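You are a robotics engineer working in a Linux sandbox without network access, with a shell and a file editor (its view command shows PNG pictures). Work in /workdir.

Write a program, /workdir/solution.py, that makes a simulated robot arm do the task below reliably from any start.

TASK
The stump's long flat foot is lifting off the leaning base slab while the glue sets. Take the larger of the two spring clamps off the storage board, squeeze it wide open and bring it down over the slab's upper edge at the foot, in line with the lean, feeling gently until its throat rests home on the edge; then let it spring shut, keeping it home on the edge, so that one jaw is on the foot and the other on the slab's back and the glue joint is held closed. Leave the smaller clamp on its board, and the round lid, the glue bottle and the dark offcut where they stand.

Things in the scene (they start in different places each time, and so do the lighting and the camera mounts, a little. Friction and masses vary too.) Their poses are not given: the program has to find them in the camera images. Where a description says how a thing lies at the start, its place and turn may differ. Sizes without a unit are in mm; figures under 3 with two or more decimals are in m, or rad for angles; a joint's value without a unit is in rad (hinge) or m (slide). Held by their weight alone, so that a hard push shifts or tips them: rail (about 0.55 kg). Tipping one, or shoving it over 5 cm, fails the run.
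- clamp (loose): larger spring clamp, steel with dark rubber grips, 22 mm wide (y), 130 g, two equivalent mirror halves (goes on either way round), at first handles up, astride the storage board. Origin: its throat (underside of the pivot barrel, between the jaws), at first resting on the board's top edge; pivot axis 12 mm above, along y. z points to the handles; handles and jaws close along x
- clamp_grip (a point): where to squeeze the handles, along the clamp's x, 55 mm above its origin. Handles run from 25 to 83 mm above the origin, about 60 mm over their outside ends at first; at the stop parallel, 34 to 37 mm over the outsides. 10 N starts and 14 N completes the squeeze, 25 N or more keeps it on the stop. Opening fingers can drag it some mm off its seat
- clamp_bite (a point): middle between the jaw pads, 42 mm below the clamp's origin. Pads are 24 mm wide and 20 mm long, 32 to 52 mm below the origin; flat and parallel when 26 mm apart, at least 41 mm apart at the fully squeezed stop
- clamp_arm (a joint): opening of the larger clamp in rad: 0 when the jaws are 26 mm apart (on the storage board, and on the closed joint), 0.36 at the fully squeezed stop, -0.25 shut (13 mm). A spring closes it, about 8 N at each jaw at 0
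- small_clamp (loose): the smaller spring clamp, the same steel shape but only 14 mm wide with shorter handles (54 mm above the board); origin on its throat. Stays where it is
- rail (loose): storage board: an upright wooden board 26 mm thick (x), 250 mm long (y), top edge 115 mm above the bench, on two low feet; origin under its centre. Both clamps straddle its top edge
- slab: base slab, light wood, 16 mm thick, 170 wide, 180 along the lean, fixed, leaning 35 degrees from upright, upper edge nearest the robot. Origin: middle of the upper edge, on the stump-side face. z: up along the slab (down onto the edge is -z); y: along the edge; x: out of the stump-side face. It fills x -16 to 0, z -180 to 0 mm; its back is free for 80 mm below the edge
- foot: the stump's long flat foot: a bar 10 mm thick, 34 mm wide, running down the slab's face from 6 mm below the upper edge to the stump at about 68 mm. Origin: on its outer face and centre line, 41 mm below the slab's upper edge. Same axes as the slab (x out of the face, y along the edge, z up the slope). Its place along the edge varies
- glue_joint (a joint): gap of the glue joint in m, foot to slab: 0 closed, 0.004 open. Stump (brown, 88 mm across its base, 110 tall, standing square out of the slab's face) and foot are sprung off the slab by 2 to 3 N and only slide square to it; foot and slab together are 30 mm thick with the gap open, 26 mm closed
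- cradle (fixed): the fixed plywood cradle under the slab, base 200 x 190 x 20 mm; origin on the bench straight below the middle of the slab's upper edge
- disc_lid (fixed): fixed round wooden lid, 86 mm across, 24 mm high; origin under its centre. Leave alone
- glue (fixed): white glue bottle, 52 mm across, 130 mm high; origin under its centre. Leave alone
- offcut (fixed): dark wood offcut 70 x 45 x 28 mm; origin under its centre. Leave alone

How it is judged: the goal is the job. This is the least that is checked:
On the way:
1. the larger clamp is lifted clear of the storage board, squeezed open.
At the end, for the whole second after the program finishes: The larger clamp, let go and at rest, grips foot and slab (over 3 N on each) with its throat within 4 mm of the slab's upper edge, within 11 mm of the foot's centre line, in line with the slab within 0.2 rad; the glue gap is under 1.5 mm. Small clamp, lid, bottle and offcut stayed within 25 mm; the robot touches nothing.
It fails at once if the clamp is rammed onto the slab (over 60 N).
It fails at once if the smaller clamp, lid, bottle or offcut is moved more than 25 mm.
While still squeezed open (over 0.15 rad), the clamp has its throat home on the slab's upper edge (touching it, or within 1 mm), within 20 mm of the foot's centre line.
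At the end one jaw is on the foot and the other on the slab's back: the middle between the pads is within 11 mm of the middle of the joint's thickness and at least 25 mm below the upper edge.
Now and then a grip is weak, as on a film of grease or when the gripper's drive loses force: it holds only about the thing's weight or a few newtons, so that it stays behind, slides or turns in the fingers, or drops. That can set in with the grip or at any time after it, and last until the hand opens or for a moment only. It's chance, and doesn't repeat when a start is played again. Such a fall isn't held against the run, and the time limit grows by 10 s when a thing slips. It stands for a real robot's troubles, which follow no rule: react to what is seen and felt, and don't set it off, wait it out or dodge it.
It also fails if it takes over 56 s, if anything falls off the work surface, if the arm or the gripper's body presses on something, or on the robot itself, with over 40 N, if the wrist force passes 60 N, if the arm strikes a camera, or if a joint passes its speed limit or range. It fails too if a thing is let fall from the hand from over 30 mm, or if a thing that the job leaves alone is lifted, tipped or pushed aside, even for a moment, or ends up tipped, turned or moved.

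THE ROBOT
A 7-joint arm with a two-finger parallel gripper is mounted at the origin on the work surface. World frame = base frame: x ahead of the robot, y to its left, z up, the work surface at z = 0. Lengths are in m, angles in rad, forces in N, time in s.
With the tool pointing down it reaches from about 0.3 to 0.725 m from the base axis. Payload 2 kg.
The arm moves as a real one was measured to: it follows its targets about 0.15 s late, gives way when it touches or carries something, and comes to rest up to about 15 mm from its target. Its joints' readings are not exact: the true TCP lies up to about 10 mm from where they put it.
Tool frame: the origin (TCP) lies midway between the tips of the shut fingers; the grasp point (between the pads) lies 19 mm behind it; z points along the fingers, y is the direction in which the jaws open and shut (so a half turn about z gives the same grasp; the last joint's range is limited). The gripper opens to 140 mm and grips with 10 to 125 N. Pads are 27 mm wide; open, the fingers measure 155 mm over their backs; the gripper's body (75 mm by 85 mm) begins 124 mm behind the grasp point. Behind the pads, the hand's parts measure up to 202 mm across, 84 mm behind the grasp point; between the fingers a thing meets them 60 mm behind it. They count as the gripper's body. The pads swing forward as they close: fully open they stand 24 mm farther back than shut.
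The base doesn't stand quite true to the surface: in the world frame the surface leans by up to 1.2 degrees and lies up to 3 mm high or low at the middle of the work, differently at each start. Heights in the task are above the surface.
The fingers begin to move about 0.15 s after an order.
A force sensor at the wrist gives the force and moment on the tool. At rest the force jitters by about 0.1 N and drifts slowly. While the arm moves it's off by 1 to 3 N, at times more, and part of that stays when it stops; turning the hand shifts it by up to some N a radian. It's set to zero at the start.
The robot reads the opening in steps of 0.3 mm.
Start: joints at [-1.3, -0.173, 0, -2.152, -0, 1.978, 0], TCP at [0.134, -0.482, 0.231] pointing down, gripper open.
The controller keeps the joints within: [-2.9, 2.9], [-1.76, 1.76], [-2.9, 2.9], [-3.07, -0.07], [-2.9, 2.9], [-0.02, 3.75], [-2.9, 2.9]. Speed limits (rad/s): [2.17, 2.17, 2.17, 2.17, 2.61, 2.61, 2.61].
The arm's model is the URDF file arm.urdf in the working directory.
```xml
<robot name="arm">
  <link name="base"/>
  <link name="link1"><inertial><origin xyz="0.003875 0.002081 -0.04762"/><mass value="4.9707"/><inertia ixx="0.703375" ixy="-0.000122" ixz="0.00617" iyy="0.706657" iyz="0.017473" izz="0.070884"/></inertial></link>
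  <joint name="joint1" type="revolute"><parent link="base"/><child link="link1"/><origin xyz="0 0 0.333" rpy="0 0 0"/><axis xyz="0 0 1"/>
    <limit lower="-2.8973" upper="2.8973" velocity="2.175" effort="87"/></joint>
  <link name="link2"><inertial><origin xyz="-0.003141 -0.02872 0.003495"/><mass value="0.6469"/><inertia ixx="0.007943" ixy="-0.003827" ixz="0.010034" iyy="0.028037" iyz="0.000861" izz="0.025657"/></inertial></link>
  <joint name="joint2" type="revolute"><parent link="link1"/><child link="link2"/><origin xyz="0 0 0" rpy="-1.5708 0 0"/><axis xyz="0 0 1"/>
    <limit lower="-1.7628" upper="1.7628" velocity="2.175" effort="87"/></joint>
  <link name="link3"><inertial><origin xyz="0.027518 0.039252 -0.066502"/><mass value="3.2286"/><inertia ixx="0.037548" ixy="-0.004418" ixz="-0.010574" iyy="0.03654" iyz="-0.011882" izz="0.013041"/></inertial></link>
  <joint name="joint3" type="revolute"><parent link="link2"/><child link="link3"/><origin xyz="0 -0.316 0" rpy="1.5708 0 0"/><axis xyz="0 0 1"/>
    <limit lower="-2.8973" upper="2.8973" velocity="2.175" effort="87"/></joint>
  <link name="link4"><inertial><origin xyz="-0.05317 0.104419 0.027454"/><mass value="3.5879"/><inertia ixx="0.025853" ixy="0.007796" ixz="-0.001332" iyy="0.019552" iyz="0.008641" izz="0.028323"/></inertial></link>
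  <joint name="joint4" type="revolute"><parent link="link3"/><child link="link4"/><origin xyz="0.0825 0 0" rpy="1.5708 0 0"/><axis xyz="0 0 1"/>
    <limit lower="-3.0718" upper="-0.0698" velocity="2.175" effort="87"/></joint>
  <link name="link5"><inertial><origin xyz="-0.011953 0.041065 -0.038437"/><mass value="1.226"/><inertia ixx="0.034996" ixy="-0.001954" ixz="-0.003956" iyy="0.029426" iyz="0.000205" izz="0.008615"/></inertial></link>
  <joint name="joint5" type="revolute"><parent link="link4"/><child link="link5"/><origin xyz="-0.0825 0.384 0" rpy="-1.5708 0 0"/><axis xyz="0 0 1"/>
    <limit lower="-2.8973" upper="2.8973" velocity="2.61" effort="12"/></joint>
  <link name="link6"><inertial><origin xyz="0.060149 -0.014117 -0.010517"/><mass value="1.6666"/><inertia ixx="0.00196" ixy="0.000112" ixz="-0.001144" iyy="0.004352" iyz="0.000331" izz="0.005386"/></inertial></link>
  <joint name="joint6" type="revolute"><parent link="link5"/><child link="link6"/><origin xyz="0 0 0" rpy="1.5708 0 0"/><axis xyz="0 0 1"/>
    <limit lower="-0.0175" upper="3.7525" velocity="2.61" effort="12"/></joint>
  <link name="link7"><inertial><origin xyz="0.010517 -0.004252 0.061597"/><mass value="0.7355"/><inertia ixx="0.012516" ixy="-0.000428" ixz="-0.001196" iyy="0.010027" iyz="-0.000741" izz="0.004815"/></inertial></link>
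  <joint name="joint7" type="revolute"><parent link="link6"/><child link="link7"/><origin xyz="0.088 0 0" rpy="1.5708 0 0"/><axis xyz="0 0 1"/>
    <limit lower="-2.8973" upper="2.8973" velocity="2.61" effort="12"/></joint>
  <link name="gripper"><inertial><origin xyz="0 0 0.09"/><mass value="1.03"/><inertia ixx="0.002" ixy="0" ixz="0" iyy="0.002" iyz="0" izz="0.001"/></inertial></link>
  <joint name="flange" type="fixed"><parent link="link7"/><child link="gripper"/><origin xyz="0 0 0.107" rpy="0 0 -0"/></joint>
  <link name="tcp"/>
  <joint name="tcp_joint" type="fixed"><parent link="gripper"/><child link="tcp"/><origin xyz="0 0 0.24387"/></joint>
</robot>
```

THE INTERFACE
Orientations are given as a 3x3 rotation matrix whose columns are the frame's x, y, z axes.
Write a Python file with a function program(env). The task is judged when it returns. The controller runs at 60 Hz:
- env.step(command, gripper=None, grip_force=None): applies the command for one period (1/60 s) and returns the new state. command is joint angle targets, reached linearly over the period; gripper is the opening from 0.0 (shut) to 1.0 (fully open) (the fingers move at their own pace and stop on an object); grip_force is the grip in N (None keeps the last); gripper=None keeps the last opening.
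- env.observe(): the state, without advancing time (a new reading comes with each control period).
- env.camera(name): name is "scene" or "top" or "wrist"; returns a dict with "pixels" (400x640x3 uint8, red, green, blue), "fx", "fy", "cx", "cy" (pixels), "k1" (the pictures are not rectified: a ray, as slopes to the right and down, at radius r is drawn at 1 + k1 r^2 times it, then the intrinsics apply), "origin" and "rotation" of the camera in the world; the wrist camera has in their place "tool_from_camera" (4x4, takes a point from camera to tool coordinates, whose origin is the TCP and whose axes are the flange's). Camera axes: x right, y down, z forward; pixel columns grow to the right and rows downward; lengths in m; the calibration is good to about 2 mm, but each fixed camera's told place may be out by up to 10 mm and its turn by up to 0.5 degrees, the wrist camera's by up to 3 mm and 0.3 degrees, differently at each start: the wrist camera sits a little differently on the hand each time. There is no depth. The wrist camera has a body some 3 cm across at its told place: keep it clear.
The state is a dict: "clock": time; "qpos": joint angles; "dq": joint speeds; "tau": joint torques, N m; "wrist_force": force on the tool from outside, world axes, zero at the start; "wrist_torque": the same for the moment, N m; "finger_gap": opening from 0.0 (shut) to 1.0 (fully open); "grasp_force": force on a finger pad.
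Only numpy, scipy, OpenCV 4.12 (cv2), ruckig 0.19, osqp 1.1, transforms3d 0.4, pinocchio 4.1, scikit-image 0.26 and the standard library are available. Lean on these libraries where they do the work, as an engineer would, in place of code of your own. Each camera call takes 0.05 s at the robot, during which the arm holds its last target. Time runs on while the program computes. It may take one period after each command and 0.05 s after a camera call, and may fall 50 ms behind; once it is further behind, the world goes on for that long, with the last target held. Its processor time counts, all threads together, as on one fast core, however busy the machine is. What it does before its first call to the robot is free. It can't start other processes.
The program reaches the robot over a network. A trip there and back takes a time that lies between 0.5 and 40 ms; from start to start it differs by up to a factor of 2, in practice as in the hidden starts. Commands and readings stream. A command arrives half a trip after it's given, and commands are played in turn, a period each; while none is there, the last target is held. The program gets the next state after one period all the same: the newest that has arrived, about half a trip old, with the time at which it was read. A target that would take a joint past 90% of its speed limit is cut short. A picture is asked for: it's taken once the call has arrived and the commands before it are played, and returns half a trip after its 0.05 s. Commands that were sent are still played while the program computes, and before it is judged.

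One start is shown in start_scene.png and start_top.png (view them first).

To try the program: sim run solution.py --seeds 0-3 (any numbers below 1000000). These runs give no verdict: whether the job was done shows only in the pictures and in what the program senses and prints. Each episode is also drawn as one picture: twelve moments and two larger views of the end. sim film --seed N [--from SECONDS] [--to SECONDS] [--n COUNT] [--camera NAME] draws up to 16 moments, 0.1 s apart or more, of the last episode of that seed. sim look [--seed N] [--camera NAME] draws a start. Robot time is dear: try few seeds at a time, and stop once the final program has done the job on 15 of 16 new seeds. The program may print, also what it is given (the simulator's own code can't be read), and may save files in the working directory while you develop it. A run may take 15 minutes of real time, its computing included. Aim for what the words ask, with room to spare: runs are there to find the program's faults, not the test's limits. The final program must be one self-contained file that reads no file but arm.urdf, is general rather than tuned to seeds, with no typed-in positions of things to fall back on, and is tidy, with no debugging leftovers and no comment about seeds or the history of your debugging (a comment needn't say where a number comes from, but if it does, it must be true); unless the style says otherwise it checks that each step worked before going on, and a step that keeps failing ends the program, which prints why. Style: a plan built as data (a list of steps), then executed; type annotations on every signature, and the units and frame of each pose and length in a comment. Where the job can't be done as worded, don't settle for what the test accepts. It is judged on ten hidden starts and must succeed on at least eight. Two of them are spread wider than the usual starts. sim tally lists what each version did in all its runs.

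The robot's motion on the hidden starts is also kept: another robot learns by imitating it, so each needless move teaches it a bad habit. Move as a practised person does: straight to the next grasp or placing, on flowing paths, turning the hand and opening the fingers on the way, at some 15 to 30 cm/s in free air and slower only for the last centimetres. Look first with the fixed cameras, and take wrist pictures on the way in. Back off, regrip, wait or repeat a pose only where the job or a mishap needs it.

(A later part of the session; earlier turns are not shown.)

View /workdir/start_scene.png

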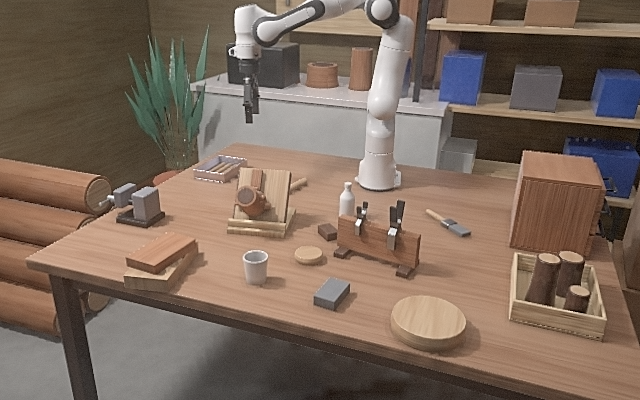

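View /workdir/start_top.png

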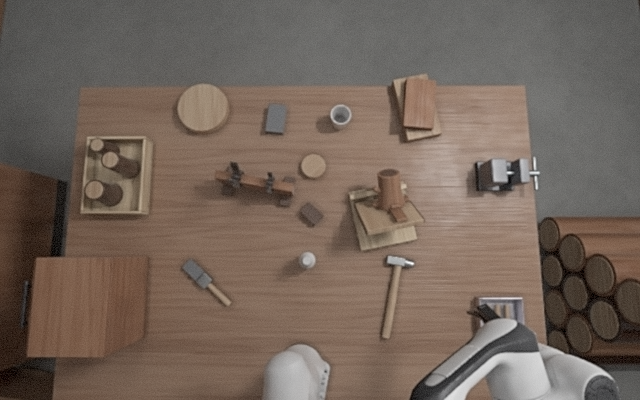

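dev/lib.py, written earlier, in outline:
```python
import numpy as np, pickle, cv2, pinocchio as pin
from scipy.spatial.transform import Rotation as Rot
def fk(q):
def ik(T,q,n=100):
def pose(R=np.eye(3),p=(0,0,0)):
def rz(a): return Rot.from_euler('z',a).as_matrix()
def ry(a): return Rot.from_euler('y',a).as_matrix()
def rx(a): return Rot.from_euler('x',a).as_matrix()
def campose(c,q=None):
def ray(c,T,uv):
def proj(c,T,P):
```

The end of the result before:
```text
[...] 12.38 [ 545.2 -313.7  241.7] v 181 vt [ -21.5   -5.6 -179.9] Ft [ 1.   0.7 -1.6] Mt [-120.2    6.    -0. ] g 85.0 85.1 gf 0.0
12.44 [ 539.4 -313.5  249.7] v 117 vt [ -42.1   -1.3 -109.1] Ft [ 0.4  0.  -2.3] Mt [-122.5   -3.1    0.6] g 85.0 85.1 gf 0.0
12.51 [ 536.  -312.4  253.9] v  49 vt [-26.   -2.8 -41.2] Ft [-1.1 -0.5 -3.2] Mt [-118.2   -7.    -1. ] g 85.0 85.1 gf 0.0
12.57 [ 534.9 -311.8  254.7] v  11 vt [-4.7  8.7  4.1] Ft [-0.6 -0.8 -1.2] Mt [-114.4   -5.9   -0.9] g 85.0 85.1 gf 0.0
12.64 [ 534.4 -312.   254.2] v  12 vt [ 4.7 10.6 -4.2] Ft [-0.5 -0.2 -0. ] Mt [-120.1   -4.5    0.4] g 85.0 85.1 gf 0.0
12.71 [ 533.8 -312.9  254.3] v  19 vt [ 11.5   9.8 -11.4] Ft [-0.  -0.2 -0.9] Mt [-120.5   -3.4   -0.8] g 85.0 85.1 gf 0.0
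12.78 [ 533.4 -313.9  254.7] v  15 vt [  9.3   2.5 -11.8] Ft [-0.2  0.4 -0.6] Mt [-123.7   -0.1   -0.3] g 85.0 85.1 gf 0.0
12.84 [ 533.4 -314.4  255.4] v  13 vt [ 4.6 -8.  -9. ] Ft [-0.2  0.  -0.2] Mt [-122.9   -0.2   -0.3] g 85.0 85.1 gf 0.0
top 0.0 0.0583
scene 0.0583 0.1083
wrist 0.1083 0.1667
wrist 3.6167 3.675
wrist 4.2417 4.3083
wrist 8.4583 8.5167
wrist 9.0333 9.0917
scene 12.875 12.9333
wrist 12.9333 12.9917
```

```bash
cd /workdir/dev; which gcc g++ cc; python3 - <<'E'
from lib import *
L=pickle.load(open('data/run_1.pkl','rb'))
np.set_printoptions(precision=3)
for c,g,s in L['log'][165:235:2]: print('%.2f'%s['clock'],c,s['qpos'],fk(c)[:3,3])
E
```

```text
3.48 [-1.099 -0.199  1.309 -1.803  0.255  1.748  1.973] [-0.991 -0.429  1.08  -1.955  0.382  1.728  1.758] [0.52  0.19  0.309]
3.52 [-1.131 -0.157  1.37  -1.782  0.225  1.756  2.014] [-1.004 -0.406  1.114 -1.936  0.368  1.734  1.79 ] [0.524 0.199 0.31 ]
3.55 [-1.167 -0.131  1.427 -1.771  0.199  1.764  2.044] [-1.019 -0.382  1.15  -1.917  0.352  1.742  1.822] [0.528 0.204 0.311]
3.58 [-1.205 -0.123  1.476 -1.767  0.179  1.771  2.062] [-1.037 -0.356  1.191 -1.898  0.334  1.749  1.856] [0.53  0.205 0.309]
3.62 [-1.276 -0.111  1.567 -1.761  0.155  1.783  2.089] [-1.058 -0.328  1.236 -1.878  0.313  1.757  1.891] [0.534 0.21  0.307]
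3.71 [-1.39  -0.223  1.651 -1.755  0.203  1.773  2.049] [-1.135 -0.25   1.373 -1.833  0.246  1.777  1.981] [0.535 0.204 0.293]
3.74 [-1.473 -0.371  1.682 -1.727  0.291  1.731  1.998] [-1.165 -0.225  1.42  -1.821  0.225  1.781  2.006] [0.535 0.2   0.277]
3.77 [-1.536 -0.493  1.7   -1.689  0.367  1.706  1.928] [-1.191 -0.205  1.456 -1.811  0.21   1.783  2.023] [0.543 0.201 0.264]
3.81 [-1.587 -0.592  1.706 -1.643  0.439  1.679  1.89 ] [-1.216 -0.189  1.488 -1.802  0.201  1.783  2.034] [0.553 0.204 0.256]
3.84 [-1.631 -0.656  1.711 -1.598  0.501  1.651  1.862] [-1.246 -0.179  1.521 -1.793  0.199  1.783  2.038] [0.561 0.211 0.251]
3.88 [-1.671 -0.694  1.723 -1.562  0.551  1.628  1.843] [-1.279 -0.176  1.554 -1.783  0.2    1.783  2.038] [0.567 0.218 0.246]
3.91 [-1.709 -0.718  1.739 -1.535  0.594  1.615  1.83 ] [-1.312 -0.18   1.585 -1.774  0.208  1.783  2.038] [0.573 0.225 0.241]
3.94 [-1.742 -0.74   1.756 -1.522  0.631  1.616  1.82 ] [-1.345 -0.192  1.613 -1.762  0.225  1.78   2.037] [0.579 0.228 0.231]
3.98 [-1.678 -0.597  1.754 -1.594  0.596  1.659  1.846] [-1.378 -0.212  1.637 -1.748  0.25   1.774  2.03 ] [0.565 0.243 0.253]
4.01 [-1.608 -0.499  1.741 -1.67   0.558  1.732  1.863] [-1.412 -0.24   1.658 -1.73   0.285  1.764  2.017] [0.559 0.25  0.26 ]
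4.04 [-1.591 -0.506  1.732 -1.702  0.559  1.761  1.857] [-1.45  -0.273  1.677 -1.709  0.329  1.752  1.999] [0.559 0.247 0.25 ]
4.08 [-1.597 -0.539  1.731 -1.705  0.57   1.774  1.848] [-1.49  -0.311  1.696 -1.686  0.382  1.739  1.976] [0.564 0.243 0.241]
4.11 [-1.604 -0.566  1.731 -1.717  0.581  1.792  1.84 ] [-1.526 -0.349  1.713 -1.672  0.43   1.733  1.952] [0.568 0.236 0.231]
4.14 [-1.609 -0.587  1.723 -1.73   0.592  1.804  1.832] [-1.551 -0.383  1.727 -1.671  0.466  1.734  1.932] [0.572 0.228 0.224]
4.17 [-1.605 -0.607  1.708 -1.739  0.605  1.814  1.823] [-1.567 -0.415  1.738 -1.68   0.492  1.738  1.916] [0.576 0.221 0.221]
4.21 [-1.605 -0.62   1.7   -1.745  0.615  1.821  1.816] [-1.578 -0.447  1.746 -1.695  0.512  1.748  1.902] [0.578 0.218 0.219]
4.24 [-1.603 -0.635  1.701 -1.759  0.63   1.834  1.806] [-1.586 -0.478  1.751 -1.713  0.528  1.763  1.891] [0.579 0.217 0.211]
4.34 [-1.589 -0.648  1.7   -1.755  0.635  1.832  1.805] [-1.605 -0.566  1.747 -1.756  0.569  1.808  1.856] [0.576 0.227 0.209]
4.38 [-1.589 -0.646  1.709 -1.754  0.635  1.832  1.81 ] [-1.61  -0.59   1.744 -1.763  0.581  1.817  1.845] [0.574 0.231 0.207]
4.41 [-1.59  -0.642  1.72  -1.756  0.635  1.837  1.813] [-1.614 -0.609  1.74  -1.766  0.59   1.822  1.836] [0.573 0.235 0.204]
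4.44 [-1.59  -0.642  1.726 -1.762  0.638  1.842  1.814] [-1.616 -0.623  1.735 -1.766  0.599  1.824  1.829] [0.571 0.237 0.2  ]
4.47 [-1.591 -0.646  1.732 -1.768  0.641  1.848  1.814] [-1.615 -0.632  1.733 -1.764  0.606  1.824  1.825] [0.57  0.237 0.195]
4.51 [-1.594 -0.649  1.737 -1.775  0.646  1.854  1.811] [-1.612 -0.637  1.733 -1.762  0.611  1.824  1.825] [0.57  0.237 0.191]
4.54 [-1.601 -0.653  1.743 -1.78   0.652  1.859  1.807] [-1.608 -0.64   1.733 -1.761  0.614  1.824  1.825] [0.57  0.235 0.186]
4.58 [-1.611 -0.656  1.75  -1.783  0.659  1.864  1.802] [-1.602 -0.641  1.734 -1.76   0.617  1.824  1.825] [0.571 0.233 0.182]
4.61 [-1.616 -0.662  1.754 -1.789  0.665  1.87   1.798] [-1.598 -0.642  1.736 -1.761  0.619  1.824  1.825] [0.572 0.231 0.178]
4.64 [-1.619 -0.668  1.756 -1.794  0.672  1.876  1.794] [-1.595 -0.642  1.74  -1.763  0.621  1.825  1.825] [0.573 0.229 0.174]
4.67 [-1.621 -0.673  1.757 -1.799  0.678  1.882  1.79 ] [-1.595 -0.643  1.743 -1.766  0.623  1.828  1.825] [0.573 0.228 0.171]
4.71 [-1.622 -0.677  1.758 -1.802  0.684  1.886  1.786] [-1.596 -0.645  1.747 -1.772  0.627  1.833  1.825] [0.574 0.228 0.169]
4.74 [-1.622 -0.681  1.759 -1.804  0.688  1.888  1.783] [-1.599 -0.647  1.75  -1.779  0.631  1.84   1.825] [0.574 0.228 0.167]
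which: no gcc in (/usr/local/sbin:/usr/local/bin:/usr/sbin:/usr/bin:/sbin:/bin)
which: no g++ in (/usr/local/sbin:/usr/local/bin:/usr/sbin:/usr/bin:/sbin:/bin)
which: no cc in (/usr/local/sbin:/usr/local/bin:/usr/sbin:/usr/bin:/sbin:/bin)
```

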